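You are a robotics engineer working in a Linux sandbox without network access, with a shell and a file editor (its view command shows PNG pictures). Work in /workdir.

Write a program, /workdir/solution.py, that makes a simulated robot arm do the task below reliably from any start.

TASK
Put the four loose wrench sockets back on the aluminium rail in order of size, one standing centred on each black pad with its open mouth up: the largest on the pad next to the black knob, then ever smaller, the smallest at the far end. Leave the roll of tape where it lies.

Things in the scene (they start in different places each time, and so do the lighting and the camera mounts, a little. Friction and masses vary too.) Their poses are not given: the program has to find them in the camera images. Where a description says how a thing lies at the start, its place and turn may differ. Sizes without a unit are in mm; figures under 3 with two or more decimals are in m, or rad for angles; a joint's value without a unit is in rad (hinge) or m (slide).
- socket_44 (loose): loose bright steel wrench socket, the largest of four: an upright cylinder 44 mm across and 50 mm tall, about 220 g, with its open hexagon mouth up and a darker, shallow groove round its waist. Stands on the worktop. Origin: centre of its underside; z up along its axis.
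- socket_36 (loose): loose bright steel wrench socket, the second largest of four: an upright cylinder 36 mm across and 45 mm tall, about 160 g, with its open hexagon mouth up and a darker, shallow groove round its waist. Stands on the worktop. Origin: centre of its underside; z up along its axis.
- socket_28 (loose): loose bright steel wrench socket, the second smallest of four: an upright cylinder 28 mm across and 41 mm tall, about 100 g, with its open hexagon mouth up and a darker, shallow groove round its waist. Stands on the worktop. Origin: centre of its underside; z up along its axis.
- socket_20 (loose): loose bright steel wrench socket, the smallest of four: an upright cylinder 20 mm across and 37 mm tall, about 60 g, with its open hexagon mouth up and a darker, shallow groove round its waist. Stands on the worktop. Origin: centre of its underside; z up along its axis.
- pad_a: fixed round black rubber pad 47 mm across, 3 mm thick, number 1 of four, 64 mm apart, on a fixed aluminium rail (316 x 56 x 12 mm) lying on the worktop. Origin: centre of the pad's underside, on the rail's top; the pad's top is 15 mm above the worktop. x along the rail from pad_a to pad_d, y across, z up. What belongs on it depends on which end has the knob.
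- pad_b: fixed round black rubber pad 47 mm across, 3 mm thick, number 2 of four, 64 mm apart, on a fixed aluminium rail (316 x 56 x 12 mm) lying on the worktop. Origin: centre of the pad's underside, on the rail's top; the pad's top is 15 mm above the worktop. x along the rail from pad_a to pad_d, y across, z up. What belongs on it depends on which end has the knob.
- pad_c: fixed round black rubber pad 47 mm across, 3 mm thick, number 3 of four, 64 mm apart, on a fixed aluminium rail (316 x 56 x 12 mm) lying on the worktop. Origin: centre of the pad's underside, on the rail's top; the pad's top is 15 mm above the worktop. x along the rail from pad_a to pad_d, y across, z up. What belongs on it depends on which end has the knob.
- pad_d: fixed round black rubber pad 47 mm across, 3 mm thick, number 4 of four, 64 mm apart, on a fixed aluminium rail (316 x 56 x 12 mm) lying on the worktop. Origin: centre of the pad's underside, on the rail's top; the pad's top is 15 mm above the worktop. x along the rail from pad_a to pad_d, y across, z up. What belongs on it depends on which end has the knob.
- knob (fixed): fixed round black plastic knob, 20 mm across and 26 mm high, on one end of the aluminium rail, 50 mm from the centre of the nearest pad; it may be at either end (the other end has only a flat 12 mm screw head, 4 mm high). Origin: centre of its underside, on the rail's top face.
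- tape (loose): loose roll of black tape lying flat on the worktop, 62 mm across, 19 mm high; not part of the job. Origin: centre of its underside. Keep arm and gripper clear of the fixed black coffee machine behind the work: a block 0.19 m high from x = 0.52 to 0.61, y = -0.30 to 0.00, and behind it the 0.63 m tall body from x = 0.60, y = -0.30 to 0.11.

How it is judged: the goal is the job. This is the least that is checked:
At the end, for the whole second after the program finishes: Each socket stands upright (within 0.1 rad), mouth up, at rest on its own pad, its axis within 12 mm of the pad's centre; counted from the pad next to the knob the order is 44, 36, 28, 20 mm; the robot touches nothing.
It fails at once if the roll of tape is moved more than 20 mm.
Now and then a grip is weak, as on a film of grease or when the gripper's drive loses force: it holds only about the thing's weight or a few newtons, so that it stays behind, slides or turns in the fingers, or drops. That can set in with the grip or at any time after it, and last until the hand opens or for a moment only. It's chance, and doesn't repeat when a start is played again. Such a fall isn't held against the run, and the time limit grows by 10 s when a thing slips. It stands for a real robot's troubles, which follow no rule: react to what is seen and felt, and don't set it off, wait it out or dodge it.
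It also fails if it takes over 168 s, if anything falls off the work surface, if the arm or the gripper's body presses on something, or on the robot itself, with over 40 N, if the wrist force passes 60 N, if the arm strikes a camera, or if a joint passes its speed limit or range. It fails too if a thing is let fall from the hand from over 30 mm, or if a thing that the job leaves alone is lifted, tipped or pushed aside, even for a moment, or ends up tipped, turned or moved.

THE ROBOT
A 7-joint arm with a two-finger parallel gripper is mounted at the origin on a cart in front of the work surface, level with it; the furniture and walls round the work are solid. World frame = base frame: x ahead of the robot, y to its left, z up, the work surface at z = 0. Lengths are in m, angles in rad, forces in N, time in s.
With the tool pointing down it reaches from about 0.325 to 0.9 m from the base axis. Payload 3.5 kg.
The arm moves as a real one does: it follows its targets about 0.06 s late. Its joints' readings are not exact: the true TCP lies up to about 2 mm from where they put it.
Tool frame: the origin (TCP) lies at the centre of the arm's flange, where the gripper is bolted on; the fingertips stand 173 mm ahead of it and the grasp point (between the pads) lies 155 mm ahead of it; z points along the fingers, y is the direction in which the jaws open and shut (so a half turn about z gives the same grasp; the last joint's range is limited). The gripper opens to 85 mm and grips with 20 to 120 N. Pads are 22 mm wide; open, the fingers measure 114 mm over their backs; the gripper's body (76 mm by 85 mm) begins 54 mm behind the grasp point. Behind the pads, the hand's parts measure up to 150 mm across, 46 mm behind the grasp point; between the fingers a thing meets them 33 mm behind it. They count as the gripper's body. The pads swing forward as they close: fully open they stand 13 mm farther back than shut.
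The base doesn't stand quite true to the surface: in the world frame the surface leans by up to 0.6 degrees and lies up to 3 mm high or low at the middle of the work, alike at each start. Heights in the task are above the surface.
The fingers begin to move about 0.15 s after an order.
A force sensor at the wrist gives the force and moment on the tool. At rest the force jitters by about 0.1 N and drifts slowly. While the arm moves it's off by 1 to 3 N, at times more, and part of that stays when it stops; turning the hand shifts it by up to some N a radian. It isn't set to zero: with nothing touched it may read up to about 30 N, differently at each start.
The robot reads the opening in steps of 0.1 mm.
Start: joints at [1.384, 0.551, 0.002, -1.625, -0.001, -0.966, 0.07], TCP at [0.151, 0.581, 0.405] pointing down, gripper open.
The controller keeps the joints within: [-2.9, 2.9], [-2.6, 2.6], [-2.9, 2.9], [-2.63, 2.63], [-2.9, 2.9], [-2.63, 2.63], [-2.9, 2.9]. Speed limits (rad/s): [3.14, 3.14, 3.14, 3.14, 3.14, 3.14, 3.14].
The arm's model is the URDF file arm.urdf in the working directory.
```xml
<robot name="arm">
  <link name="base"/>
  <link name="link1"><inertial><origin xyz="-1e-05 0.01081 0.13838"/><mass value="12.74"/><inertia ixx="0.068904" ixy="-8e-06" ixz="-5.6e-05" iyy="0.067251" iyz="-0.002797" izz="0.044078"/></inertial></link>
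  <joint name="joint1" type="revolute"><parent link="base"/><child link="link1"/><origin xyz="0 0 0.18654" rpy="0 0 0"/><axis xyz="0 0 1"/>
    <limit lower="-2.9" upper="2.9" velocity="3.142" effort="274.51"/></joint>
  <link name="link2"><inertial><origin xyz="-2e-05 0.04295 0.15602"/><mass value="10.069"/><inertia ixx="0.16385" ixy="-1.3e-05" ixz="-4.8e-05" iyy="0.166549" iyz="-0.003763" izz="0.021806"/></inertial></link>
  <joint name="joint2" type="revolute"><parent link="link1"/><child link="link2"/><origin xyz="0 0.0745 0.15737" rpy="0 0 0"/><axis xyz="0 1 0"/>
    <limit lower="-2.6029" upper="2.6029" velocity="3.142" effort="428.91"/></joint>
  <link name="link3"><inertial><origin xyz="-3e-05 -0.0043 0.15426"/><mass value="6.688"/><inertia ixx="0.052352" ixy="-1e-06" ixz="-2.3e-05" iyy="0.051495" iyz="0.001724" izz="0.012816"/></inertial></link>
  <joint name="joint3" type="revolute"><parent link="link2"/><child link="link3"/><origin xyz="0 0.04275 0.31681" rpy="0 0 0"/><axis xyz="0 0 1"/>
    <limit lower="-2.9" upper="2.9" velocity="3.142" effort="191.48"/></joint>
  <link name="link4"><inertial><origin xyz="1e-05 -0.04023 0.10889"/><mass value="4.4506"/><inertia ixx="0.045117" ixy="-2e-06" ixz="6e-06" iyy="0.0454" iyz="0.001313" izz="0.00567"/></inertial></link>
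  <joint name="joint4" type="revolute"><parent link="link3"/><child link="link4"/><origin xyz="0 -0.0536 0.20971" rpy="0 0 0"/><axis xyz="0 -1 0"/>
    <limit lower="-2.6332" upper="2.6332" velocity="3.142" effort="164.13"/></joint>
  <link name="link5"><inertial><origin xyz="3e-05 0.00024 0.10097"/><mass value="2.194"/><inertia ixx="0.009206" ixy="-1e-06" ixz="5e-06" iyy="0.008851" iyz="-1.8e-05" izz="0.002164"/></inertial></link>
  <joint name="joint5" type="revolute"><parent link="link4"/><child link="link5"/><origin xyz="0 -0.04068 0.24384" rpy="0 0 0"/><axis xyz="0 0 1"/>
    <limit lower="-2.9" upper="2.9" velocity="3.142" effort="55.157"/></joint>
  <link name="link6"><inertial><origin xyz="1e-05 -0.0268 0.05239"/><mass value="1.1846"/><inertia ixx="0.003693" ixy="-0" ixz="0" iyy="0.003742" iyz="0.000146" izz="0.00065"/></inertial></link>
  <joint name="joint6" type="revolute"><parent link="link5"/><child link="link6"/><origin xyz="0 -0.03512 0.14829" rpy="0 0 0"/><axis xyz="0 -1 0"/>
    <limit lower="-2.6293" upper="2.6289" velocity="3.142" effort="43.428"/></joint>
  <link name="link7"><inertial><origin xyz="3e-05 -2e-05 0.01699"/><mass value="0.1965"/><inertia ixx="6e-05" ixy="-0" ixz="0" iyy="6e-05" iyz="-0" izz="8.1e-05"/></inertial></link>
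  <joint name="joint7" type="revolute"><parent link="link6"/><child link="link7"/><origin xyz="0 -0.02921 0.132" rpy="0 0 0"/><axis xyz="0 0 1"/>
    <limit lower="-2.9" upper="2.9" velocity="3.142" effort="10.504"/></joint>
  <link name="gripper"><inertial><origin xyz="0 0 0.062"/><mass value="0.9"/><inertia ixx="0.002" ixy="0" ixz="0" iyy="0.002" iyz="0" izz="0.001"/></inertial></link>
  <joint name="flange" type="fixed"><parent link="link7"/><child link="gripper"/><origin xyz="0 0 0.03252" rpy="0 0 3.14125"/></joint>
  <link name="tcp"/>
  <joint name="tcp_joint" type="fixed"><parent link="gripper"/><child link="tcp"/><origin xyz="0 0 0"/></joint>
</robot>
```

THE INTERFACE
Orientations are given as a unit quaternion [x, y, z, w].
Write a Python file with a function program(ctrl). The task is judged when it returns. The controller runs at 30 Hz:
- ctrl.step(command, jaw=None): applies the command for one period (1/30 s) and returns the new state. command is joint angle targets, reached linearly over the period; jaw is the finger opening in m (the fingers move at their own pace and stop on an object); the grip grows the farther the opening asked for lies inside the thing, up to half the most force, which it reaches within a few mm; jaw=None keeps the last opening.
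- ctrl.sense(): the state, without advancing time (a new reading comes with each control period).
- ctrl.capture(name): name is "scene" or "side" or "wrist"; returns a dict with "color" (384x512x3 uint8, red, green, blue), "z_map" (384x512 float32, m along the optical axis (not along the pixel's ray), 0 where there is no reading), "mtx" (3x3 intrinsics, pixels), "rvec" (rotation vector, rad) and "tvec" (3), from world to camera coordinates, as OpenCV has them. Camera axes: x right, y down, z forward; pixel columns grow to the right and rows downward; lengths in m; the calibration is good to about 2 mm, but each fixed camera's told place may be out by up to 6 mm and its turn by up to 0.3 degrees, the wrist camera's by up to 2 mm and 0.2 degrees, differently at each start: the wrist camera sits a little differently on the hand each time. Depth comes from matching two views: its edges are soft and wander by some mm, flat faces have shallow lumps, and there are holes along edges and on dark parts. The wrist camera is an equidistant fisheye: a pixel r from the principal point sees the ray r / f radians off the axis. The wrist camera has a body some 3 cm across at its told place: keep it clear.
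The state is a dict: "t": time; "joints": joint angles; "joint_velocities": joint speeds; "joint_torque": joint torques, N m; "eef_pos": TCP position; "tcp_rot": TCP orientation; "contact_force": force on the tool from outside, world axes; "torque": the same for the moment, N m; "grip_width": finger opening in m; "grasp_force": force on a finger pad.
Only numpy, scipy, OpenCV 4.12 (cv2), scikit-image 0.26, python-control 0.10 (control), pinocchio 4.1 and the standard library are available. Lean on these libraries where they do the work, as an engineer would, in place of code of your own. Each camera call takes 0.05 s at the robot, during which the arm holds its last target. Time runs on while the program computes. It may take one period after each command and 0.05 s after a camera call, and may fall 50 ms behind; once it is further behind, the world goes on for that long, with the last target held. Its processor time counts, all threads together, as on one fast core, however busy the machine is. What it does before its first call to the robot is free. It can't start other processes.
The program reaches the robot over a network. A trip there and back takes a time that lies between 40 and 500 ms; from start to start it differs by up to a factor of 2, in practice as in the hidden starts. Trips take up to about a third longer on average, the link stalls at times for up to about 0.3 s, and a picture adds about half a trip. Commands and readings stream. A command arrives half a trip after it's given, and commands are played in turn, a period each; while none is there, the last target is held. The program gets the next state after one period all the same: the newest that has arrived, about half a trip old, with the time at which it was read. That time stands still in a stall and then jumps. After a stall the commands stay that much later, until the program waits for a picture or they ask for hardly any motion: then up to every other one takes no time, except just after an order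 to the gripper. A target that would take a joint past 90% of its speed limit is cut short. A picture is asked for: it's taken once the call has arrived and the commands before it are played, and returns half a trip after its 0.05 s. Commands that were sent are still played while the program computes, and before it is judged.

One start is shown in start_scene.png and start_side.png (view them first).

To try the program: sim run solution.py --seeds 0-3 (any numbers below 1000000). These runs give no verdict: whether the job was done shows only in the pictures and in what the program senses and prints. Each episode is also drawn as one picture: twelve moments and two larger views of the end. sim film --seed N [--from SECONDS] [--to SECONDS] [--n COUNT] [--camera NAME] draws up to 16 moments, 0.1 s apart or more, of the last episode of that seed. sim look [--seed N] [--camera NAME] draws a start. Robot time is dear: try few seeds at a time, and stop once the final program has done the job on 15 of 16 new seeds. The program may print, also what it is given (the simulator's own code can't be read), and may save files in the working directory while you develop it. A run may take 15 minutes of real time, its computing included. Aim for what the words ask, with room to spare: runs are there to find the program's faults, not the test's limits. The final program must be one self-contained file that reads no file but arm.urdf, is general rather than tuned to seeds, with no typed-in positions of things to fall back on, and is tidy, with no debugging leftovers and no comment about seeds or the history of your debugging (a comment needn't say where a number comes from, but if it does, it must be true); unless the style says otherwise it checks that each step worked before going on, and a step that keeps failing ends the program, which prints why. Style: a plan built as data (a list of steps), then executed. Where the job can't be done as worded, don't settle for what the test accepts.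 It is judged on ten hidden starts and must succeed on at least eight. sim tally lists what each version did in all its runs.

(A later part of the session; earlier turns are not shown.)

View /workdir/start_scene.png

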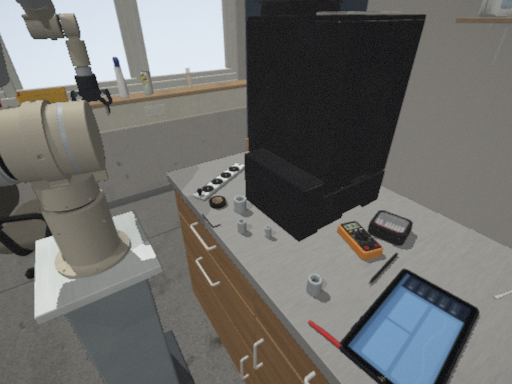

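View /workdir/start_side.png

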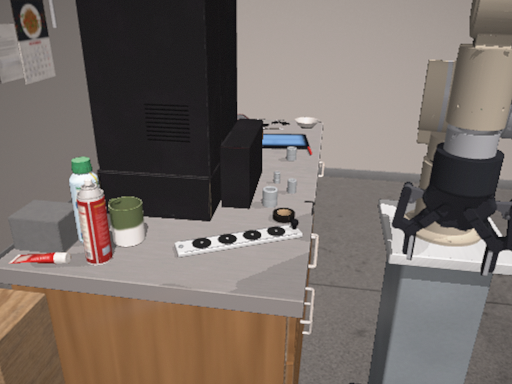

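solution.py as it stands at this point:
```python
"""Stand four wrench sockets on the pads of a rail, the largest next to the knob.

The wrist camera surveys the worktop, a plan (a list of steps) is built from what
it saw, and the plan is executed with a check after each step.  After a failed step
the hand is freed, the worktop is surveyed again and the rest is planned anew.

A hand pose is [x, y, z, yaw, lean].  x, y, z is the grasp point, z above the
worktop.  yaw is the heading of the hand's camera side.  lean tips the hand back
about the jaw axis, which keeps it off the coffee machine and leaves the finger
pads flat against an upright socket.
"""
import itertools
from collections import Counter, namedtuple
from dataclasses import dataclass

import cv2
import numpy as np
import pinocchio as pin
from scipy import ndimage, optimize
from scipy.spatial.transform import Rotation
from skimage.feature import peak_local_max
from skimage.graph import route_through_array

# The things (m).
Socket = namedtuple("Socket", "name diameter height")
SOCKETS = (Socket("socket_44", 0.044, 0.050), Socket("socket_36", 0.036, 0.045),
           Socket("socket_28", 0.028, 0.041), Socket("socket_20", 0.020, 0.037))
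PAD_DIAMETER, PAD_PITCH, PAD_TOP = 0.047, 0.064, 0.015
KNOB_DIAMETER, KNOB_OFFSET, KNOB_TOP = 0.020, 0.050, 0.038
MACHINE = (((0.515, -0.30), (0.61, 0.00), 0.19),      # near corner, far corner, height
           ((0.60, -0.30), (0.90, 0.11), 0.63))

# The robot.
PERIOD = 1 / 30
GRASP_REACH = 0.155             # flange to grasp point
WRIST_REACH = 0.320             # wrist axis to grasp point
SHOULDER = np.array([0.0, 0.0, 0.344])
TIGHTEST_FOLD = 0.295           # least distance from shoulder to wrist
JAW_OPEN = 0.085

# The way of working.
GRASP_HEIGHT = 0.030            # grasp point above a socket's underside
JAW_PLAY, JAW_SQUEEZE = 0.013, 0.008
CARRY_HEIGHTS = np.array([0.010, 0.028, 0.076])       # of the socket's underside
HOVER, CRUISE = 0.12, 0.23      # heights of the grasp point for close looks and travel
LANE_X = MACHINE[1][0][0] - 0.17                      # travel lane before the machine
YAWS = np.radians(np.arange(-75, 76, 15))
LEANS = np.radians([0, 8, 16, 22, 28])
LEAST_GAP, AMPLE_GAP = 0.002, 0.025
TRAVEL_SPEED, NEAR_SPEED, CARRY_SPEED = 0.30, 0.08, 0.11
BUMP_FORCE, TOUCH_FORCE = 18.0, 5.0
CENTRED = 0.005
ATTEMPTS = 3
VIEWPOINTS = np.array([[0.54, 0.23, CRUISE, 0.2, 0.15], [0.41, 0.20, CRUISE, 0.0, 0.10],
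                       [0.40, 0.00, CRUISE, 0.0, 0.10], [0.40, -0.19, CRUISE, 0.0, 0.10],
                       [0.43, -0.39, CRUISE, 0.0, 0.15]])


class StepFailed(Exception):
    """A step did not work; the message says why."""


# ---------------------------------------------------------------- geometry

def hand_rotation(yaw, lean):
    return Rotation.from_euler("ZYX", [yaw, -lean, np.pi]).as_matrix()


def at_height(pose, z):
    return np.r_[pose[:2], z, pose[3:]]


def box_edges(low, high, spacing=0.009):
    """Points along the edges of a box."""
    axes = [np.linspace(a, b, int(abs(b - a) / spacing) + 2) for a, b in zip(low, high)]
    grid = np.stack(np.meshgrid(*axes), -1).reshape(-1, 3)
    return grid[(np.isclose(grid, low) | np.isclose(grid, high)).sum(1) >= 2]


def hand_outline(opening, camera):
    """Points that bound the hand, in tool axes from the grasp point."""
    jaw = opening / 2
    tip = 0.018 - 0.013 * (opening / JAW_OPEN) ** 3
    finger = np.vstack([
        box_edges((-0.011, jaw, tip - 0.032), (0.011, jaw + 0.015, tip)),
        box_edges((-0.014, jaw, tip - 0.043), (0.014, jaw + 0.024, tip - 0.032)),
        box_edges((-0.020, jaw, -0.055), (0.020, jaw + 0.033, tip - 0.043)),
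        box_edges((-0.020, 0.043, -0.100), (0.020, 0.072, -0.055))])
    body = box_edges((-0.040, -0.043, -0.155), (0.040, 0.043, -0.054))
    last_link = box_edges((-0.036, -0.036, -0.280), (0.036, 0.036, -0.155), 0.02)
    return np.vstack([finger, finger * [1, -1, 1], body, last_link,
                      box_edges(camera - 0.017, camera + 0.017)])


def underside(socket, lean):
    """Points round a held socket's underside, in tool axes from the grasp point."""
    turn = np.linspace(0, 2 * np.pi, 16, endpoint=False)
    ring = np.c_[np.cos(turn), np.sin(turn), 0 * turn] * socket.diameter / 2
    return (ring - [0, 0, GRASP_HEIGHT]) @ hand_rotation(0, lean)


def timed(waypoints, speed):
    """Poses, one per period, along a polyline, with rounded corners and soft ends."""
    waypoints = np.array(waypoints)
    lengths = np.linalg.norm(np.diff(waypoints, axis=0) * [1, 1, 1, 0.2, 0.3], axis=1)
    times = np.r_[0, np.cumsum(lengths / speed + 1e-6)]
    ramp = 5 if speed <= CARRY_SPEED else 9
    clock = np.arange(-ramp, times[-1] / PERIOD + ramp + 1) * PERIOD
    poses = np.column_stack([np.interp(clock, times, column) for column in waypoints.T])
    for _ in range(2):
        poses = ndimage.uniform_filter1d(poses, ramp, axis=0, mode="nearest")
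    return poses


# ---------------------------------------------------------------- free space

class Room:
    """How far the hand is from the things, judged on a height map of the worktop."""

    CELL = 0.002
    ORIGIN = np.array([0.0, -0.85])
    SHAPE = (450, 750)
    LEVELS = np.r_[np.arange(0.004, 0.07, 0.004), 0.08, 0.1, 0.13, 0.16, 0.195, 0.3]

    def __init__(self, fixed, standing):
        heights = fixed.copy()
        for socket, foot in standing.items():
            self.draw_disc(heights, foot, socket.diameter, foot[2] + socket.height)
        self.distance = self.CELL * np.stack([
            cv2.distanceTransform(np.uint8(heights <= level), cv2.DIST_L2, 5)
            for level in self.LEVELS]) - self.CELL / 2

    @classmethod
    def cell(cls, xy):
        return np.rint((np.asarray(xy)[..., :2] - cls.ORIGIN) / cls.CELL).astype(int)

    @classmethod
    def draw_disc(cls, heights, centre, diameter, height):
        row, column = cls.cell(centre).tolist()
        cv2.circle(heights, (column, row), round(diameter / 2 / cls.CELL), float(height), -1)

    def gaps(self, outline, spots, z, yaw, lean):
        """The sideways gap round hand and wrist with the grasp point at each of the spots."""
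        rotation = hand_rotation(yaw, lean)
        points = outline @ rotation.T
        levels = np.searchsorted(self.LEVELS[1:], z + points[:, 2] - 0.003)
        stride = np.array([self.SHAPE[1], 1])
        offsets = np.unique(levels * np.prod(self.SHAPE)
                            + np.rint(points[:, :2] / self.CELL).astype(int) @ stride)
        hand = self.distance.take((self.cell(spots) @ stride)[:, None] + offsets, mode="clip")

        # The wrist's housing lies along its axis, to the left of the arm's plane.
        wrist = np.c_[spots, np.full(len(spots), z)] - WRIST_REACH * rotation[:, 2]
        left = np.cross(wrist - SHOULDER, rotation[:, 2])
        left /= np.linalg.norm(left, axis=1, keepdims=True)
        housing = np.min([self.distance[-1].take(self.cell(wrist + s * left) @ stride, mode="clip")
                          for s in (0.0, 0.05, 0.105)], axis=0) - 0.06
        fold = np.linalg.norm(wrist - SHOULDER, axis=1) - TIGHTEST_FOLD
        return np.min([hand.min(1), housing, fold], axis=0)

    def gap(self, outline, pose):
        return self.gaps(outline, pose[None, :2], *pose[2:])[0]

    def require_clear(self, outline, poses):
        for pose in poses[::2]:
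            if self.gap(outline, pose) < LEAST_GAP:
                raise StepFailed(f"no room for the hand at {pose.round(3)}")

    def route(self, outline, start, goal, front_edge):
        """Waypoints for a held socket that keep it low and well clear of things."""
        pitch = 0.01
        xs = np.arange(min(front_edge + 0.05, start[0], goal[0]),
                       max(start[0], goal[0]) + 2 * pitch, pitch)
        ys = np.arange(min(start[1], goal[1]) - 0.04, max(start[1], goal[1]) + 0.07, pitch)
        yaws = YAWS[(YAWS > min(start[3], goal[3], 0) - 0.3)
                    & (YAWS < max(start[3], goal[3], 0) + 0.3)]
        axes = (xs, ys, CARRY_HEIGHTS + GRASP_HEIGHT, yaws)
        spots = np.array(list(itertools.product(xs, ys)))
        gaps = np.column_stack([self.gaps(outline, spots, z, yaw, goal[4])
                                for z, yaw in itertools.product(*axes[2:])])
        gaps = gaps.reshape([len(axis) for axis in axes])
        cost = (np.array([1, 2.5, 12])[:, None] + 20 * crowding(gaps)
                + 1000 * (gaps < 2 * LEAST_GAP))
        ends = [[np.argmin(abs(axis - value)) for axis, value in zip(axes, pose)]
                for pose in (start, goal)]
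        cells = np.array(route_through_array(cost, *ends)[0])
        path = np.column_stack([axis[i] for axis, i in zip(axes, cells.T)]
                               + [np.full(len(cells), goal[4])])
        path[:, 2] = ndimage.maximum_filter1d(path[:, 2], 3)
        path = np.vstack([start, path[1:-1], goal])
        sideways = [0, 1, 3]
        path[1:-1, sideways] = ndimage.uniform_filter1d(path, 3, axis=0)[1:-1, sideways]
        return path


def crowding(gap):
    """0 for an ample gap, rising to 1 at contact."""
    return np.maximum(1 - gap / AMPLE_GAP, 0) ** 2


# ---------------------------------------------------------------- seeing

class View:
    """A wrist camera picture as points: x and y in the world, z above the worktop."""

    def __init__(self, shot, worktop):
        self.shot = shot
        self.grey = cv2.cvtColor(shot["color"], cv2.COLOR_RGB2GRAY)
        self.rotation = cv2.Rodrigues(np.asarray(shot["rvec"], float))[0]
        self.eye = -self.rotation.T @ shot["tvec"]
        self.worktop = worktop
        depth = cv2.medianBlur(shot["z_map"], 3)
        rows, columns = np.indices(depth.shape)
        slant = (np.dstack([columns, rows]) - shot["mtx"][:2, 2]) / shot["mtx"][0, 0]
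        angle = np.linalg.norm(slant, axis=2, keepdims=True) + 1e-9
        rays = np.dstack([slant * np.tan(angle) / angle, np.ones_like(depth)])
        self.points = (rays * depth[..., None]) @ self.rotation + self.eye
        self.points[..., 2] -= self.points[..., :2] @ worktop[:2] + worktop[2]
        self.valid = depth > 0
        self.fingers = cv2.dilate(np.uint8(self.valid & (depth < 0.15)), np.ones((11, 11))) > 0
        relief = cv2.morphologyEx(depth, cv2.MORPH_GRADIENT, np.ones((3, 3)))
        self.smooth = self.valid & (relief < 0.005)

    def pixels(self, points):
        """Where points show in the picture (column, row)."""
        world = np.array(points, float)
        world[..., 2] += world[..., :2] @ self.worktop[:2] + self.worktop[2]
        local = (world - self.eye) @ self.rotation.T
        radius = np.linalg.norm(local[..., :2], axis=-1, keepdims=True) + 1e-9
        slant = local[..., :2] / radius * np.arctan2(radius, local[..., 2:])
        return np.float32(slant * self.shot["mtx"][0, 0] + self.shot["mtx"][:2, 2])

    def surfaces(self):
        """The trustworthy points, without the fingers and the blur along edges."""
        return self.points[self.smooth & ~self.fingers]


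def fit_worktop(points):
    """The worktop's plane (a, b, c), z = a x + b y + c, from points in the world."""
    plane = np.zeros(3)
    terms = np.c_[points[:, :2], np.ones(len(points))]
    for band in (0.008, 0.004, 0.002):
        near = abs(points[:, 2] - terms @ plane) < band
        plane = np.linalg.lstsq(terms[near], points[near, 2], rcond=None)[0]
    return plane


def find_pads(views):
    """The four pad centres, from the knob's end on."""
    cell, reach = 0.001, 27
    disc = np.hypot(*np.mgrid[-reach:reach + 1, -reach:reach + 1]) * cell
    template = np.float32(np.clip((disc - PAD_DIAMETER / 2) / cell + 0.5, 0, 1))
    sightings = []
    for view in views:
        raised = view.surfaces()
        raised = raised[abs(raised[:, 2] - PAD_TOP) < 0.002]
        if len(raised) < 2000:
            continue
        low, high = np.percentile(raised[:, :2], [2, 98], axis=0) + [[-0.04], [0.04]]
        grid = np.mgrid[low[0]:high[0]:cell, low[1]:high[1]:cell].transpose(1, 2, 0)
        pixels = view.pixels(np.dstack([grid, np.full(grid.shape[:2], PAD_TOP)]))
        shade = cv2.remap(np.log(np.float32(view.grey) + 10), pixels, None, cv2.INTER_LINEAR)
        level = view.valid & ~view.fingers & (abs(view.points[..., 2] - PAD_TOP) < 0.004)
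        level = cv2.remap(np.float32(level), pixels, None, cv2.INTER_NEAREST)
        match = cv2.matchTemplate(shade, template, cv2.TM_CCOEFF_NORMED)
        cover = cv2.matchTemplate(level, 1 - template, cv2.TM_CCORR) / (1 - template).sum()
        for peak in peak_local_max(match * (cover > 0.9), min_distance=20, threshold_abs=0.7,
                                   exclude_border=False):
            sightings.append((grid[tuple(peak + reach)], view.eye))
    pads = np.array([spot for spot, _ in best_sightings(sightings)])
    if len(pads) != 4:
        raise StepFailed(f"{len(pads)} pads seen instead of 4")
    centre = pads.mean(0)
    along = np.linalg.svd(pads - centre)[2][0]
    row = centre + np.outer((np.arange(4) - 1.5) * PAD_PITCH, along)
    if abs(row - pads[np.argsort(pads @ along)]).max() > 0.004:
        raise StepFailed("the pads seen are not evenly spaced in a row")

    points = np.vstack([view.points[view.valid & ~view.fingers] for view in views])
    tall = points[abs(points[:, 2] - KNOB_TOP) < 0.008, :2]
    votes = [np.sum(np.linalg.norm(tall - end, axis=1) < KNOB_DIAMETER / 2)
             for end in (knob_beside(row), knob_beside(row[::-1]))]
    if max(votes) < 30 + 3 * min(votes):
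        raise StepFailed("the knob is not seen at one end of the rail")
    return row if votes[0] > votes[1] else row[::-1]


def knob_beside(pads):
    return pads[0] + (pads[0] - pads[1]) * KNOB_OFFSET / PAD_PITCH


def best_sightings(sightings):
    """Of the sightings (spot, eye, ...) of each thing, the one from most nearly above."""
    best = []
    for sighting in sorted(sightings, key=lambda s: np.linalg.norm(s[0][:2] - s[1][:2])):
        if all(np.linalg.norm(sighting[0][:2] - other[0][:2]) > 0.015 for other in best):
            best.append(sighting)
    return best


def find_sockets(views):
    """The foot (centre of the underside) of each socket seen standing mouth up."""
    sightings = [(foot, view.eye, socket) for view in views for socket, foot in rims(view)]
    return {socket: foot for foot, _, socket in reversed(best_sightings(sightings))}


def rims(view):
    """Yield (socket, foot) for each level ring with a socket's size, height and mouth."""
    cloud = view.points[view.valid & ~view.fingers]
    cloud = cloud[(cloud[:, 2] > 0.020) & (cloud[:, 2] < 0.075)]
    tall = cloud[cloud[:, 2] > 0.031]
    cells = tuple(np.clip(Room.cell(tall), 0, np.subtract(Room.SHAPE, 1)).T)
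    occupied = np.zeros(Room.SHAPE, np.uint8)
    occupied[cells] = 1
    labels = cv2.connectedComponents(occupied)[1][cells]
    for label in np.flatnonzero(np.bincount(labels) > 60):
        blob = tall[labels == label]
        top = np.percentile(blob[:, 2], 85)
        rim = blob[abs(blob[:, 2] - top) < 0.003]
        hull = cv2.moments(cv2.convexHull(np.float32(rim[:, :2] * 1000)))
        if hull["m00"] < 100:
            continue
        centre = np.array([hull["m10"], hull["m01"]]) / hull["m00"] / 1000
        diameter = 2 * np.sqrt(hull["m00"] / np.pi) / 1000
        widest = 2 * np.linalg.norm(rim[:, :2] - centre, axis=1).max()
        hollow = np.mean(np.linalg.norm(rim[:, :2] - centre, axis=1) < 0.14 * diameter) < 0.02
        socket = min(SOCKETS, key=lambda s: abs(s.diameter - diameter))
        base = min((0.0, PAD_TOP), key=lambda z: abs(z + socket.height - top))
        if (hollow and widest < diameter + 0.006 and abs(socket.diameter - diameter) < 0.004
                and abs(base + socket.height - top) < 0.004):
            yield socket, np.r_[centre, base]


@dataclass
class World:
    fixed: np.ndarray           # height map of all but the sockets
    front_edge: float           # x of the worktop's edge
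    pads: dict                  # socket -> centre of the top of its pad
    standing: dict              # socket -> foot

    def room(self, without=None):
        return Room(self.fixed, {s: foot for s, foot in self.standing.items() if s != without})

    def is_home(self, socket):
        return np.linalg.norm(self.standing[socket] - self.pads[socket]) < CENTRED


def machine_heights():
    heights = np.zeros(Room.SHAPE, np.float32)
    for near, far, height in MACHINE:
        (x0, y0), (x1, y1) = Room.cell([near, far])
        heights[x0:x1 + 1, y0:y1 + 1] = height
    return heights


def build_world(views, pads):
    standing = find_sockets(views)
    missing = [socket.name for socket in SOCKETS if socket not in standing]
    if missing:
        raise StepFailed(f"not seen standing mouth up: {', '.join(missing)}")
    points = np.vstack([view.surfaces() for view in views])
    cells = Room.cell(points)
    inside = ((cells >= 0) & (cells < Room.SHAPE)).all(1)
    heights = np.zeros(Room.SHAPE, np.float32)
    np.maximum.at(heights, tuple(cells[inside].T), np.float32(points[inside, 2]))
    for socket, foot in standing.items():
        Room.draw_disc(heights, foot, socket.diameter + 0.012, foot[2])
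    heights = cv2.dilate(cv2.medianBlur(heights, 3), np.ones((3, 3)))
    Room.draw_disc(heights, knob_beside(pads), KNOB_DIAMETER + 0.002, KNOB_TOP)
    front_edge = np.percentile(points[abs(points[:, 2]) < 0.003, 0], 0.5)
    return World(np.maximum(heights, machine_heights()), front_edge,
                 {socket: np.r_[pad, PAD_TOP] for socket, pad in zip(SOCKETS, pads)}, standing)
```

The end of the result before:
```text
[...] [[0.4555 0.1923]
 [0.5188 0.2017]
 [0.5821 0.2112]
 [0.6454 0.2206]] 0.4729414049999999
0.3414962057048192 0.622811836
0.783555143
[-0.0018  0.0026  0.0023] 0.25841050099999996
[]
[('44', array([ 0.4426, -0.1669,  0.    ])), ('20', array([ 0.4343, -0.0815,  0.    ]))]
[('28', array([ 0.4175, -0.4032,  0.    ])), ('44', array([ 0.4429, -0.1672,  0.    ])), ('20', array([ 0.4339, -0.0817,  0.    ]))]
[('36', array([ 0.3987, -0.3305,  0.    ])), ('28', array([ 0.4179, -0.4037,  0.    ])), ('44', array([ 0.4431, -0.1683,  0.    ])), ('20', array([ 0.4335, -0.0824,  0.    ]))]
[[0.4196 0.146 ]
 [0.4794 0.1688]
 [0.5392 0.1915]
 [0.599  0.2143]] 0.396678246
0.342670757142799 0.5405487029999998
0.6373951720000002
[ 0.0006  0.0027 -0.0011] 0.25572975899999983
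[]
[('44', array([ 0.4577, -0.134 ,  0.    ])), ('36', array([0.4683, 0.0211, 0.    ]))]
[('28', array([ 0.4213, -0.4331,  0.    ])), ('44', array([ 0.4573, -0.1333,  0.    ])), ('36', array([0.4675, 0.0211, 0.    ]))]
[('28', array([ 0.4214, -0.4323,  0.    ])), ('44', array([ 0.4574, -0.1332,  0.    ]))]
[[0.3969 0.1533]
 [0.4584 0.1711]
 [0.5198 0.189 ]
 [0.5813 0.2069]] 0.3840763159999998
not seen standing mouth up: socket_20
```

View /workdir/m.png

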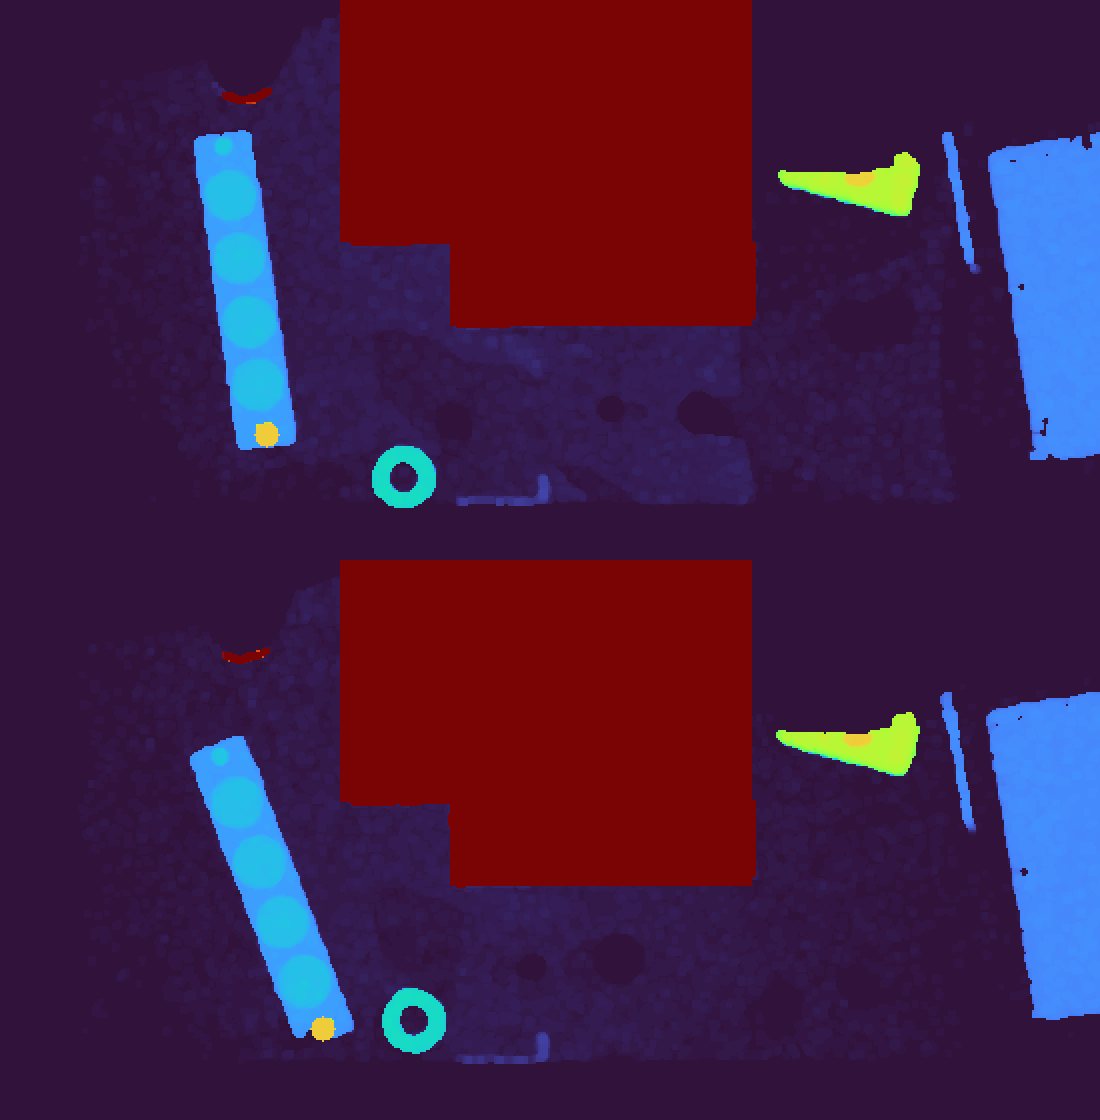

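```bash
cd /workdir; cat > dev/a5.py <<'E'
import sys,time,pickle,glob;sys.path.insert(0,'.')
src=open('solution.py').read().replace("        if (hollow and","        rr=np.linalg.norm(cloud[:,:2]-centre,axis=1);print('   ',centre,'d %.1f w %.1f top %.1f hollow %.3f floor %s'%(diameter*1e3,widest*1e3,top*1e3,np.mean(np.linalg.norm(rim[:, :2] - centre, axis=1) < 0.14 * diameter),np.percentile(cloud[rr<.3*diameter,2],[10,50])*1e3 if (rr<.3*diameter).any() else ''),'off %.2f'%np.linalg.norm(centre-view.eye[:2]))\n        if (hollow and")
exec(src)
np.set_printoptions(precision=4,suppress=True,linewidth=150)
for f in sorted(glob.glob('data/p1*')):
    caps,log=pickle.load(open(f,'rb'));W=[c for c in caps if c['name']=='wrist']
    plane=fit_worktop(np.vstack([View(c,np.zeros(3)).surfaces()[::7] for c in W]));V=[View(c,plane) for c in W];print(plane)
    for v in V: print([(s.name[-2:]) for s,p in rims(v)])
cv2.imwrite('m.png',np.hstack([c['color'][...,::-1] for c in W[2:]]))
E
python3 dev/a5.py
```

View /workdir/m.png

```text
[ 0.0006  0.0017 -0.0009]
    [0.4078 0.1858] d 14.9 w 18.5 top 38.3 hollow 0.064 floor [37.9026 38.2601] off 0.16
    [ 0.5665 -0.0057] d 54.6 w 109.3 top 68.4 hollow 0.147 floor [25.7739 49.5891] off 0.26
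    [0.6642 0.076 ] d 91.8 w 255.8 top 68.7 hollow 0.000 floor [26.9295 47.4488] off 0.21
    [0.7487 0.1985] d 24.0 w 53.6 top 67.3 hollow 0.000 floor [23.0938 51.6376] off 0.20
[]
    [0.4072 0.1852] d 15.7 w 17.0 top 37.9 hollow 0.073 floor [37.4995 37.864 ] off 0.15
    [ 0.4205 -0.0015] d 25.9 w 28.5 top 41.0 hollow 0.000 floor [27.7467 29.8863] off 0.07
    [ 0.4268 -0.241 ] d 25.0 w 35.8 top 45.0 hollow 0.000 floor [39.3409 42.9607] off 0.29
    [ 0.4323 -0.161 ] d 16.3 w 18.1 top 36.9 hollow 0.000 floor [29.7667 32.9592] off 0.21
    [ 0.5548 -0.0431] d 134.5 w 364.4 top 69.7 hollow 0.000 floor [30.1006 55.8791] off 0.13
['28', '20']
    [ 0.4207 -0.0018] d 25.6 w 28.0 top 40.3 hollow 0.000 floor [27.3651 31.7237] off 0.16
    [ 0.428  -0.2474] d 33.8 w 37.1 top 44.8 hollow 0.000 floor [31.3252 31.9491] off 0.10
    [ 0.4323 -0.1606] d 17.5 w 18.8 top 36.4 hollow 0.000 floor [23.8718 30.3594] off 0.03
    [ 0.5135 -0.4017] d 41.9 w 45.7 top 49.8 hollow 0.000 floor [36.3602 38.0275] off 0.25
    [ 0.5208 -0.178 ] d 36.3 w 335.6 top 68.6 hollow 0.035 floor [28.7654 51.486 ] off 0.06
    [ 0.6591 -0.4503] d 37.1 w 69.8 top 32.9 hollow 0.100 floor [31.8629 32.4457] off 0.36
['28', '36', '20', '44']
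    [ 0.4293 -0.248 ] d 34.2 w 36.3 top 44.4 hollow 0.000 floor [30.9086 32.0324] off 0.13
    [ 0.4329 -0.1619] d 18.0 w 21.0 top 35.9 hollow 0.006 floor [27.6124 32.8287] off 0.21
    [ 0.5141 -0.4021] d 42.0 w 43.5 top 49.6 hollow 0.000 floor [36.0464 36.5234] off 0.05
    [ 0.5587 -0.2278] d 125.7 w 304.2 top 69.1 hollow 0.000 floor [24.362  49.8904] off 0.15
    [ 0.6567 -0.4138] d 60.3 w 161.4 top 32.6 hollow 0.075 floor [30.4355 31.677 ] off 0.17
['36', '20', '44']
[-0.0018  0.0026  0.0023]
    [0.6317 0.0464] d 146.9 w 330.1 top 68.8 hollow 0.000 floor [28.2867 50.5496] off 0.22
    [0.7486 0.2   ] d 20.7 w 51.1 top 67.3 hollow 0.000 floor [27.7059 53.5556] off 0.20
[]
    [ 0.4426 -0.1669] d 41.3 w 45.0 top 49.6 hollow 0.000 floor [36.2806 36.9031] off 0.22
    [ 0.4343 -0.0815] d 17.8 w 19.5 top 36.3 hollow 0.000 floor [24.7075 31.3095] off 0.13
    [ 0.5563 -0.0418] d 134.7 w 370.5 top 69.1 hollow 0.000 floor [27.4549 51.7628] off 0.13
['44', '20']
    [0.3724 0.1281] d 16.1 w 18.6 top 37.9 hollow 0.073 floor [37.7336 37.8995] off 0.29
    [ 0.3983 -0.3289] d 33.8 w 40.1 top 44.4 hollow 0.000 floor [31.1031 32.8696] off 0.19
    [ 0.4175 -0.4032] d 25.6 w 29.5 top 39.9 hollow 0.000 floor [29.1267 35.0137] off 0.26
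    [ 0.4429 -0.1672] d 41.7 w 44.1 top 49.7 hollow 0.000 floor [36.1353 36.6274] off 0.03
    [ 0.4339 -0.0817] d 17.4 w 19.0 top 36.4 hollow 0.000 floor [24.4661 31.6044] off 0.08
    [ 0.5211 -0.1436] d 33.1 w 318.7 top 69.2 hollow 0.045 floor [28.6971 50.3288] off 0.06
    [ 0.6619 -0.4483] d 33.7 w 62.8 top 32.5 hollow 0.095 floor [31.127  31.9289] off 0.36
['28', '44', '20']
    [ 0.3987 -0.3305] d 33.6 w 35.5 top 44.7 hollow 0.000 floor [31.3607 32.0634] off 0.10
    [ 0.4179 -0.4037] d 25.2 w 27.0 top 40.6 hollow 0.000 floor [27.3495 29.081 ] off 0.09
    [ 0.4431 -0.1683] d 41.2 w 43.3 top 49.9 hollow 0.000 floor [36.6954 37.2636] off 0.20
    [ 0.4335 -0.0824] d 17.4 w 20.7 top 36.1 hollow 0.017 floor [31.2691 33.8666] off 0.29
    [ 0.564  -0.2263] d 133.5 w 303.1 top 69.3 hollow 0.000 floor  off 0.15
    [ 0.6565 -0.4139] d 59.6 w 159.0 top 32.6 hollow 0.081 floor [30.1625 31.8409] off 0.17
['36', '28', '44', '20']
[ 0.0006  0.0027 -0.0011]
    [0.5715 0.0093] d 63.8 w 122.4 top 69.5 hollow 0.000 floor [29.7483 55.0553] off 0.25
    [0.6674 0.0879] d 72.2 w 250.6 top 68.4 hollow 0.000 floor [27.6125 51.8904] off 0.20
    [0.7487 0.2018] d 21.0 w 52.8 top 66.9 hollow 0.000 floor [26.5858 45.3027] off 0.20
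[]
    [ 0.4577 -0.134 ] d 41.9 w 43.7 top 49.8 hollow 0.000 floor [36.4107 37.084 ] off 0.18
    [0.4683 0.0211] d 33.3 w 35.3 top 45.0 hollow 0.000 floor [31.4101 32.0377] off 0.03
    [ 0.5584 -0.0362] d 138.5 w 383.8 top 69.3 hollow 0.000 floor [25.9604 48.3598] off 0.13
['44', '36']
    [0.3493 0.1397] d 14.2 w 17.1 top 38.4 hollow 0.081 floor [37.9855 38.3822] off 0.31
    [ 0.3915 -0.3041] d 14.7 w 20.2 top 36.1 hollow 0.017 floor [28.3624 34.3996] off 0.17
    [ 0.4213 -0.4331] d 25.7 w 30.3 top 39.8 hollow 0.000 floor [29.6292 34.4671] off 0.28
    [ 0.4573 -0.1333] d 40.8 w 42.6 top 50.1 hollow 0.000 floor [36.3888 36.8566] off 0.02
    [0.4675 0.0211] d 34.1 w 37.4 top 45.2 hollow 0.000 floor [31.866  33.3705] off 0.17
    [ 0.5211 -0.1452] d 37.9 w 321.4 top 69.3 hollow 0.040 floor [29.6843 51.0041] off 0.06
    [ 0.6622 -0.4472] d 34.7 w 60.9 top 32.9 hollow 0.107 floor [31.3622 32.1845] off 0.36
['28', '44', '36']
    [ 0.4214 -0.4323] d 26.1 w 29.1 top 40.6 hollow 0.000 floor [27.2995 30.7407] off 0.10
    [ 0.4574 -0.1332] d 42.0 w 45.8 top 50.2 hollow 0.000 floor [36.9362 37.9108] off 0.23
    [ 0.564  -0.2253] d 133.6 w 303.7 top 69.3 hollow 0.000 floor  off 0.15
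    [ 0.6575 -0.4122] d 59.8 w 164.5 top 32.9 hollow 0.077 floor [29.6731 32.119 ] off 0.17
['28', '44']
```

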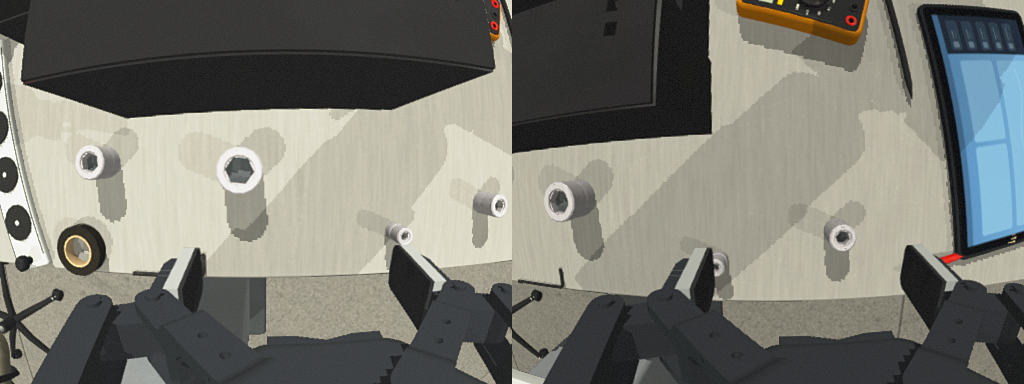

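```bash
cd /workdir; python3 - <<'E'
s=open('solution.py').read()
a=s.index("def rims(view):");b=s.index("@dataclass\nclass World")
s=s[:a]+'''def rims(view):
    """Yield (socket, foot) for each level ring with a socket's size, height and mouth."""
    cloud = view.points[view.valid & ~view.fingers]
    cloud = cloud[(cloud[:, 2] > 0.020) & (cloud[:, 2] < 0.075)]
    tall = cloud[cloud[:, 2] > 0.031]
    cells = tuple(np.clip(Room.cell(tall), 0, np.subtract(Room.SHAPE, 1)).T)
    occupied = np.zeros(Room.SHAPE, np.uint8)
    occupied[cells] = 1
    labels = cv2.connectedComponents(occupied)[1][cells]
    for label in np.flatnonzero(np.bincount(labels) > 60):
        blob = tall[labels == label]
        top = np.percentile(blob[:, 2], 85)
        rim = blob[abs(blob[:, 2] - top) < 0.003]
        centre, diameter = hull_circle(rim[:, :2])
        diameter += EDGE_BLUR * np.linalg.norm(view.eye - rim.mean(0))
        widest = 2 * np.linalg.norm(rim[:, :2] - centre, axis=1).max()
        middle = cloud[np.linalg.norm(cloud[:, :2] - centre, axis=1) < 0.3 * diameter, 2]
        hollow = len(middle) > 0 and np.percentile(middle, 10) < top - 0.004
        socket = min(SOCKETS, key=lambda s: abs(s.diameter - diameter))
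        base = min((0.0, PAD_TOP), key=lambda z: abs(z + socket.height - top))
        if (hollow and widest < diameter + 0.006 and abs(socket.diameter - diameter) < 0.0035
                and abs(base + socket.height - top) < 0.004):
            yield socket, np.r_[centre, base]


def hull_circle(xy):
    """Centre and diameter of the circle that matches the points' convex hull."""
    hull = cv2.moments(cv2.convexHull(np.float32(xy * 1000)))
    area = max(hull["m00"], 1.0)
    return np.array([hull["m10"], hull["m01"]]) / area / 1000, 2 * np.sqrt(area / np.pi) / 1000


def find_held(view, socket, pose):
    """The foot and axis of the socket between the fingers, or None if its rim isn't seen."""
    rotation = hand_rotation(*pose[3:])
    cloud = view.points[view.smooth & (view.grey > 60)]
    local = (cloud - pose[:3]) @ rotation
    cloud = cloud[(abs(local[:, 1]) < socket.diameter / 2 + 0.003) & (abs(local[:, 2]) < 0.035)
                  & (abs(local[:, 0]) < socket.diameter / 2 + 0.02)]
    if len(cloud) < 200:
        return None
    top = np.percentile(cloud[:, 2], 85)
    rim = cloud[abs(cloud[:, 2] - top) < 0.004]
    for _ in range(4):
        middle = rim.mean(0)
        axis = np.linalg.eigh(np.cov(rim.T))[1][:, 0]
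        rim = cloud[abs((cloud - middle) @ axis) < 0.0015]
    axis *= np.sign(axis[2])
    centre, diameter = hull_circle(rim[:, :2])
    print("held", diameter, len(rim))
    if abs(diameter - socket.diameter) > 0.005:
        return None
    top = middle[2] - (centre - middle[:2]) @ axis[:2] / axis[2]
    return np.r_[centre, top] - socket.height * axis, axis


'''+s[b:]
s=s.replace('''JAW_OPEN = 0.085
''','''JAW_OPEN = 0.085
EDGE_BLUR = 0.007               # angle by which soft depth edges narrow a top face
''')
s+='''

# ---------------------------------------------------------------- the arm

class Arm:
    """Cartesian moves, the gripper and the wrist camera, over a delayed link."""

    MOVING = [0, 1, 2, 3, 5, 6]     # joint 5 stays put, which avoids the wrist singularity

    def __init__(self, ctrl):
        self.ctrl = ctrl
        self.model = pin.buildModelFromUrdf("arm.urdf")
        self.data = self.model.createData()
        self.tcp = self.model.getFrameId("tcp")
        self.worktop = np.zeros(3)
        self.state = ctrl.sense()
        self.joints = np.array(self.state["joints"])
        self.opening = JAW_OPEN
        self.delay = 0.0            # from giving a command to reading its effect
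        view = self.look()
        self.camera = (view.eye - self.pose[:3]) @ hand_rotation(*self.pose[3:])

    @property
    def pose(self):
        """The pose last commanded."""
        pin.framesForwardKinematics(self.model, self.data, self.joints)
        flange = self.data.oMf[self.tcp]
        heading = flange.rotation[:, 0]
        point = flange.translation + GRASP_REACH * flange.rotation[:, 2]
        point[2] -= self.worktop @ [*point[:2], 1]
        return np.r_[point, np.arctan2(heading[1], heading[0]), np.arcsin(heading[2])]

    def outline(self, opening=None):
        return hand_outline(opening or self.opening, self.camera)

    def solve(self, pose, joints):
        rotation = hand_rotation(*pose[3:])
        flange = pose[:3] + [0, 0, self.worktop @ [*pose[:2], 1]] - GRASP_REACH * rotation[:, 2]
        joints = joints.copy()
        for _ in range(20):
            jacobian = pin.computeFrameJacobian(self.model, self.data, joints, self.tcp,
                                                pin.LOCAL_WORLD_ALIGNED)
            now = pin.updateFramePlacement(self.model, self.data, self.tcp)
            error = np.r_[flange - now.translation, pin.log3(rotation @ now.rotation.T)]
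            if abs(error).max() < 1e-6 and (abs(joints) < self.model.upperPositionLimit - 0.02).all():
                return joints
            joints[self.MOVING] += np.linalg.solve(jacobian[:, self.MOVING], error)
        raise StepFailed(f"the pose {pose.round(3)} is out of reach")

    def command(self, joints):
        self.joints = joints
        self.state = self.ctrl.step(joints)

    def wait(self, seconds):
        for _ in range(round(seconds / PERIOD)):
            self.command(self.joints)

    def settle(self):
        """Wait until the readings show the arm at rest on its target."""
        for _ in range(round(3.0 / PERIOD)):
            self.command(self.joints)
            if (abs(self.state["joints"] - self.joints).max() < 0.002
                    and abs(self.state["joint_velocities"]).max() < 0.02):
                return
        raise StepFailed("the arm does not reach its target")

    def follow(self, poses, watch=None):
        """Play the poses.  On a bump, back off; if watch() names a fault, brake."""
        track = list(itertools.accumulate(poses, lambda q, pose: self.solve(pose, q),
                                          initial=self.joints))
        if (abs(np.diff(track, axis=0)) > 0.7 * PERIOD * self.model.velocityLimit).any():
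            raise StepFailed("the move would be too fast for a joint")
        unloaded = self.state["contact_force"]
        for i, joints in enumerate(track):
            self.command(joints)
            if np.linalg.norm(self.state["contact_force"] - unloaded) > BUMP_FORCE:
                for earlier in track[i::-1][:round(self.delay / PERIOD) + 8]:
                    self.command(earlier)
                raise StepFailed("the hand bumped into something")
            fault = watch and watch()
            if fault:
                raise StepFailed(fault)

    def move_to(self, pose, speed):
        self.follow(timed([self.pose, pose], speed))

    def lower_until_touch(self, lowest):
        """Creep down, slowly enough for the link's delay; True if something was felt."""
        self.settle()
        self.wait(self.delay)
        unloaded = self.state["contact_force"][2]
        pose = self.pose
        drop = 0.0008 / self.delay * PERIOD
        while pose[2] > lowest:
            read_at = self.state["t"]
            self.command(self.solve(pose, self.joints))
            print("touch %.4f %.2f" % (pose[2], self.state["contact_force"][2] - unloaded))
            if self.state["contact_force"][2] - unloaded > TOUCH_FORCE:
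                self.command(self.solve(pose + [0, 0, 0.0005, 0, 0], self.joints))
                return True
            pose[2] -= drop * (self.state["t"] > read_at)
        return False

    def set_jaw(self, opening):
        """Order an opening without waiting for it."""
        self.opening = opening
        self.state = self.ctrl.step(self.joints, opening)

    def await_jaw(self):
        """Wait until the fingers have stopped, on their target or on a thing."""
        self.wait(self.delay + 0.2)
        widths = {}
        for _ in range(round(3.0 / PERIOD)):
            self.command(self.joints)
            widths[self.state["t"]] = self.state["grip_width"]
            if len(widths) >= 5 and np.ptp(list(widths.values())[-5:]) < 0.0003:
                return
        raise StepFailed("the fingers do not come to rest")

    def look(self):
        self.wait(0.15)
        asked = self.ctrl.sense()["t"]
        shot = self.ctrl.capture("wrist")
        self.state = self.ctrl.sense()
        self.delay = self.delay or self.state["t"] - asked + 0.1
        return View(shot, self.worktop)


# ---------------------------------------------------------------- planning

Step = namedtuple("Step", "action subject")


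@dataclass
class Transfer:
    """One socket's trip: the hand's poses at both ends, and how it sits in the hand."""
    socket: Socket
    pick: np.ndarray
    place: np.ndarray
    gap: float
    foot_in_hand: np.ndarray = None

    def __str__(self):
        return self.socket.name


SURVEY = [Step("view", viewpoint) for viewpoint in VIEWPOINTS] + [Step("map", "the worktop")]
TRANSFER_ACTIONS = ("approach", "descend", "grip", "lift", "carry", "set_down", "release",
                    "inspect")


def choose_transfer(arm, world, socket):
    """The lean and the two yaws that leave the most room at both ends of a socket's trip."""
    room = world.room(without=socket)
    outline = arm.outline(socket.diameter + JAW_PLAY)
    options = []
    for lean in LEANS:
        ends = []
        for foot in (world.standing[socket], world.pads[socket]):
            poses = [np.r_[foot + [0, 0, GRASP_HEIGHT], yaw, lean] for yaw in YAWS]
            gaps = np.array([room.gap(outline, pose) for pose in poses])
            costs = crowding(gaps) + (gaps < 2 * LEAST_GAP) + 0.05 * YAWS ** 2 + 0.1 * lean ** 2
            best = np.argmin(costs)
            ends.append((costs[best], poses[best], gaps[best]))
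        costs, poses, gaps = zip(*ends)
        options.append((sum(costs), Transfer(socket, *poses, min(gaps))))
    return min(options, key=lambda option: option[0])[1]


def plan_transfers(arm, world):
    """Steps for all sockets not yet home.  Those nearest the rail go first, to clear the way."""
    future = replace(world, standing=dict(world.standing))
    rail = np.mean(list(world.pads.values()), axis=0)
    waiting = sorted((socket for socket in SOCKETS if not world.is_home(socket)),
                     key=lambda socket: abs(world.standing[socket][1] - rail[1]))
    plan = []
    while waiting:
        transfers = (choose_transfer(arm, future, socket) for socket in waiting)
        transfer = next((t for t in transfers if t.gap > 2 * LEAST_GAP), None)
        if transfer is None:
            raise StepFailed("there is no room to move any of the remaining sockets")
        print(transfer, transfer.pick.round(3), transfer.place.round(3), transfer.gap)
        plan += [Step(action, transfer) for action in TRANSFER_ACTIONS]
        waiting.remove(transfer.socket)
        future.standing[transfer.socket] = world.pads[transfer.socket]
    return plan + [Step("confirm", "the rail")]


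# ---------------------------------------------------------------- executing

class Job:
    """The plan's actions.  Each checks its result, and may return steps to add to the plan."""

    def __init__(self, arm):
        self.arm = arm
        self.room = Room(machine_heights(), {})
        self.world = None
        self.pads = None
        self.views = []
        self.holding = None

    def travel(self, goal):
        """Move the empty hand: up, along the lane before the machine if need be, and down."""
        start = self.arm.pose
        outline = self.arm.outline()
        above = [at_height(start, CRUISE), at_height(goal, CRUISE)]
        lane = [np.r_[min(pose[0], LANE_X), pose[1:]] for pose in above]
        direct = timed([start, *above, goal], TRAVEL_SPEED)
        if min(self.room.gap(outline, pose) for pose in direct[::4] if pose[2] > 0.2) > 0.015:
            poses = direct
        else:
            poses = timed([start, above[0], *lane, above[1], goal], TRAVEL_SPEED)
        self.room.require_clear(outline, poses[poses[:, 2] > HOVER - 0.01])
        self.arm.follow(poses)

    def view(self, viewpoint):
        self.travel(viewpoint)
        self.views.append(self.arm.look())

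    def map(self, _):
        views, self.views = self.views, []
        if self.pads is None:
            self.arm.worktop = self.arm.worktop + fit_worktop(
                np.vstack([view.surfaces()[::7] for view in views]))
            views = [View(view.shot, self.arm.worktop) for view in views]
            self.pads = find_pads(views)
        self.world = build_world(views, self.pads)
        self.room = self.world.room()
        return plan_transfers(self.arm, self.world)

    def locate(self, socket):
        """Update a socket's place from a close look."""
        foot = find_sockets([self.arm.look()]).get(socket)
        if foot is None:
            raise StepFailed(f"{socket.name} is not seen standing mouth up")
        self.world.standing[socket] = foot
        return foot

    def approach(self, transfer):
        self.arm.set_jaw(transfer.socket.diameter + JAW_PLAY)
        self.travel(at_height(transfer.pick, HOVER))
        foot = self.locate(transfer.socket)
        print("located", foot - transfer.pick[:3])
        transfer.pick[:2] = foot[:2]

    def descend(self, transfer):
        self.room = self.world.room(without=transfer.socket)
        poses = timed([self.arm.pose, at_height(transfer.pick, HOVER - 0.02), transfer.pick],
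                      NEAR_SPEED)
        self.room.require_clear(self.arm.outline(), poses)
        self.arm.follow(poses)
        self.arm.settle()

    def grip(self, transfer):
        self.holding = transfer
        self.arm.set_jaw(transfer.socket.diameter - JAW_SQUEEZE)
        self.arm.await_jaw()
        fault = self.grip_fault()
        if fault:
            raise StepFailed(fault)

    def grip_fault(self):
        state = self.arm.state
        if abs(state["grip_width"] - self.holding.socket.diameter) > 0.003:
            return f"the fingers stand {state['grip_width'] * 1000:.1f} mm apart"
        if state["grasp_force"] < 10:
            return f"the grip is only {state['grasp_force']:.1f} N"
        return None

    def check_held(self, transfer):
        """See that the socket sits upright in the hand where it was gripped."""
        pose = self.arm.pose
        held = find_held(self.arm.look(), transfer.socket, pose)
        if held is None:
            raise StepFailed("the socket is not seen in the hand")
        foot, axis = held
        transfer.foot_in_hand = (foot - pose[:3]) @ hand_rotation(*pose[3:])
        sag = pose[2] - GRASP_HEIGHT - foot[2]
        tilt = np.arccos(axis[2])
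        print("in hand", (foot - pose[:3]).round(4), "tilt", tilt, self.arm.state["grip_width"], self.arm.state["grasp_force"])
        if sag > 0.004 or tilt > 0.08:
            raise StepFailed(f"the socket slipped: {sag * 1000:.0f} mm down, {tilt:.2f} rad over")
        return foot

    def lift(self, transfer):
        self.arm.move_to(transfer.pick + [0, 0, CARRY_HEIGHTS[0], 0, 0], NEAR_SPEED)
        self.check_held(transfer)

    def carry(self, transfer):
        """Carry the socket low, and check it in the hand before each climb."""
        outline = np.vstack([self.arm.outline(transfer.socket.diameter),
                             underside(transfer.socket, transfer.pick[4])])
        goal = at_height(transfer.place, CARRY_HEIGHTS[1] + GRASP_HEIGHT)
        path = self.room.route(outline, self.arm.pose, goal, self.world.front_edge)
        climbs = [i for i in range(4, len(path) - 1) if path[i + 1, 2] > path[i, 2] + 0.005]
        for first, last in itertools.pairwise([0, *climbs, len(path) - 1]):
            poses = timed(path[first:last + 1], CARRY_SPEED)
            print("leg", poses[0].round(3), poses[-1].round(3), poses[:, 2].max(), min(self.room.gap(outline, p) for p in poses[::2]))
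            self.room.require_clear(outline, poses)
            self.arm.follow(poses, self.grip_fault)
            self.check_held(transfer)

    def set_down(self, transfer):
        pad = self.world.pads[transfer.socket]
        transfer.place[:3] = pad - hand_rotation(*transfer.place[3:]) @ transfer.foot_in_hand
        self.arm.move_to(transfer.place + [0, 0, 0.0025, 0, 0], NEAR_SPEED / 2)
        if not self.arm.lower_until_touch(transfer.place[2] - 0.004):
            raise StepFailed("the pad was not felt")

    def release(self, transfer):
        self.arm.set_jaw(transfer.socket.diameter + JAW_PLAY)
        self.arm.await_jaw()
        if self.arm.state["grip_width"] < transfer.socket.diameter + JAW_PLAY / 2:
            raise StepFailed("the fingers did not open")
        self.holding = None
        self.arm.move_to(at_height(self.arm.pose, HOVER), 1.5 * NEAR_SPEED)

    def inspect(self, transfer):
        foot = self.locate(transfer.socket)
        self.room = self.world.room()
        miss = np.linalg.norm(foot - self.world.pads[transfer.socket])
        if miss >= CENTRED:
            raise StepFailed(f"it stands {miss * 1000:.0f} mm from its pad's centre")
        print(f"{transfer} is on its pad, {miss * 1000:.1f} mm off centre")

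    def confirm(self, _):
        """A last look at the whole rail."""
        x, y, _ = np.mean(list(self.world.pads.values()), axis=0)
        self.travel(np.array([x - 0.03, max(y, VIEWPOINTS[0, 1]), CRUISE, 0.0, 0.1]))
        seen = find_sockets([self.arm.look()])
        self.world.standing.update(seen)
        astray = [s.name for s in SOCKETS if s not in seen or not self.world.is_home(s)]
        if astray:
            raise StepFailed(f"not seen in place: {', '.join(astray)}")

    def free_hand(self, _):
        """Put down whatever is held, open the fingers and rise."""
        if self.holding:
            self.release(self.holding)


def program(ctrl):
    job = Job(Arm(ctrl))
    plan = list(SURVEY)
    failures = Counter()
    while plan:
        action, subject = plan.pop(0)
        print(f"{job.arm.state['t']:.1f} {action} {subject}")
        try:
            plan += getattr(job, action)(subject) or []
        except StepFailed as reason:
            label = f"{action} {subject}"
            failures[label] += 1
            print(f"{label} failed: {reason}")
            return
    print("Done: all four sockets stand on their pads.")
'''
s=s.replace("from dataclasses import dataclass","from dataclasses import dataclass, replace").replace("ndimage, optimize","ndimage")
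open('solution.py','w').write(s)
E
cat > dev/rec.py <<'E'
import pickle,time,numpy as np,traceback
G={'__name__':'sol'}
import sys,types
m=types.ModuleType('sol');sys.modules['sol']=m
exec(compile(open('solution.py').read(),'solution.py','exec'),m.__dict__)
class Rec:
    def __init__(s,c): s.c=c;s.caps=[];s.log=[];s.q=None;s.jaw=None
    def sense(s): return s.c.sense()
    def step(s,q,jaw=None):
        st=s.c.step(q,jaw);s.q=np.array(q);s.jaw=jaw if jaw is not None else s.jaw;s.log.append((s.q,s.jaw,st));return st
    def capture(s,n):
        c=s.c.capture(n);s.caps.append(dict(c,name=n,s=s.c.sense(),q=s.q,jaw=s.jaw));return c
def program(ctrl):
    r=Rec(ctrl)
    try: m.program(r)
    except Exception: print(traceback.format_exc())
    f=f'data/r_{int(time.time())%10**6}.pkl';print(f)
    pickle.dump((r.caps,r.log),open(f,'wb'))
E
sim run dev/rec.py --seeds 1
```

```text
seed 1: ran (11.78 s, 0.98 s of it while the program computed)
  peaks (forces smoothed over 0.04 s; joint_speed as a share of its limit): {'wrist_N': 2.09, 'joint_speed': 0.34}
  printed:
    0.2 view [0.54 0.23 0.23 0.2  0.15]
    3.4 view [0.41 0.2  0.23 0.   0.1 ]
    4.8 view [0.4  0.   0.23 0.   0.1 ]
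    6.4 view [ 0.4  -0.19  0.23  0.    0.1 ]
    8.0 view [ 0.43 -0.39  0.23  0.    0.15]
    9.7 map the worktop
    socket_44 [ 0.462 -0.069  0.03   0.524  0.384] [0.462 0.148 0.045 0.262 0.384] 0.015000000596046448
    socket_28 [ 0.439 -0.141  0.03   0.     0.279] [0.57  0.217 0.045 0.    0.279] 0.02500000037252903
    socket_20 [ 0.41  -0.231  0.03   0.     0.   ] [0.623 0.252 0.045 0.    0.   ] 0.02500000037252903
    socket_36 [ 0.473 -0.412  0.03   0.     0.14 ] [0.516 0.183 0.045 0.524 0.14 ] 0.023000000044703484
    9.7 approach socket_44
    approach socket_44 failed: the move would be too fast for a joint
    data/r_218277.pkl
seed 1 drawn, picture: /workdir/pics/film_5_1.png
1 run
```

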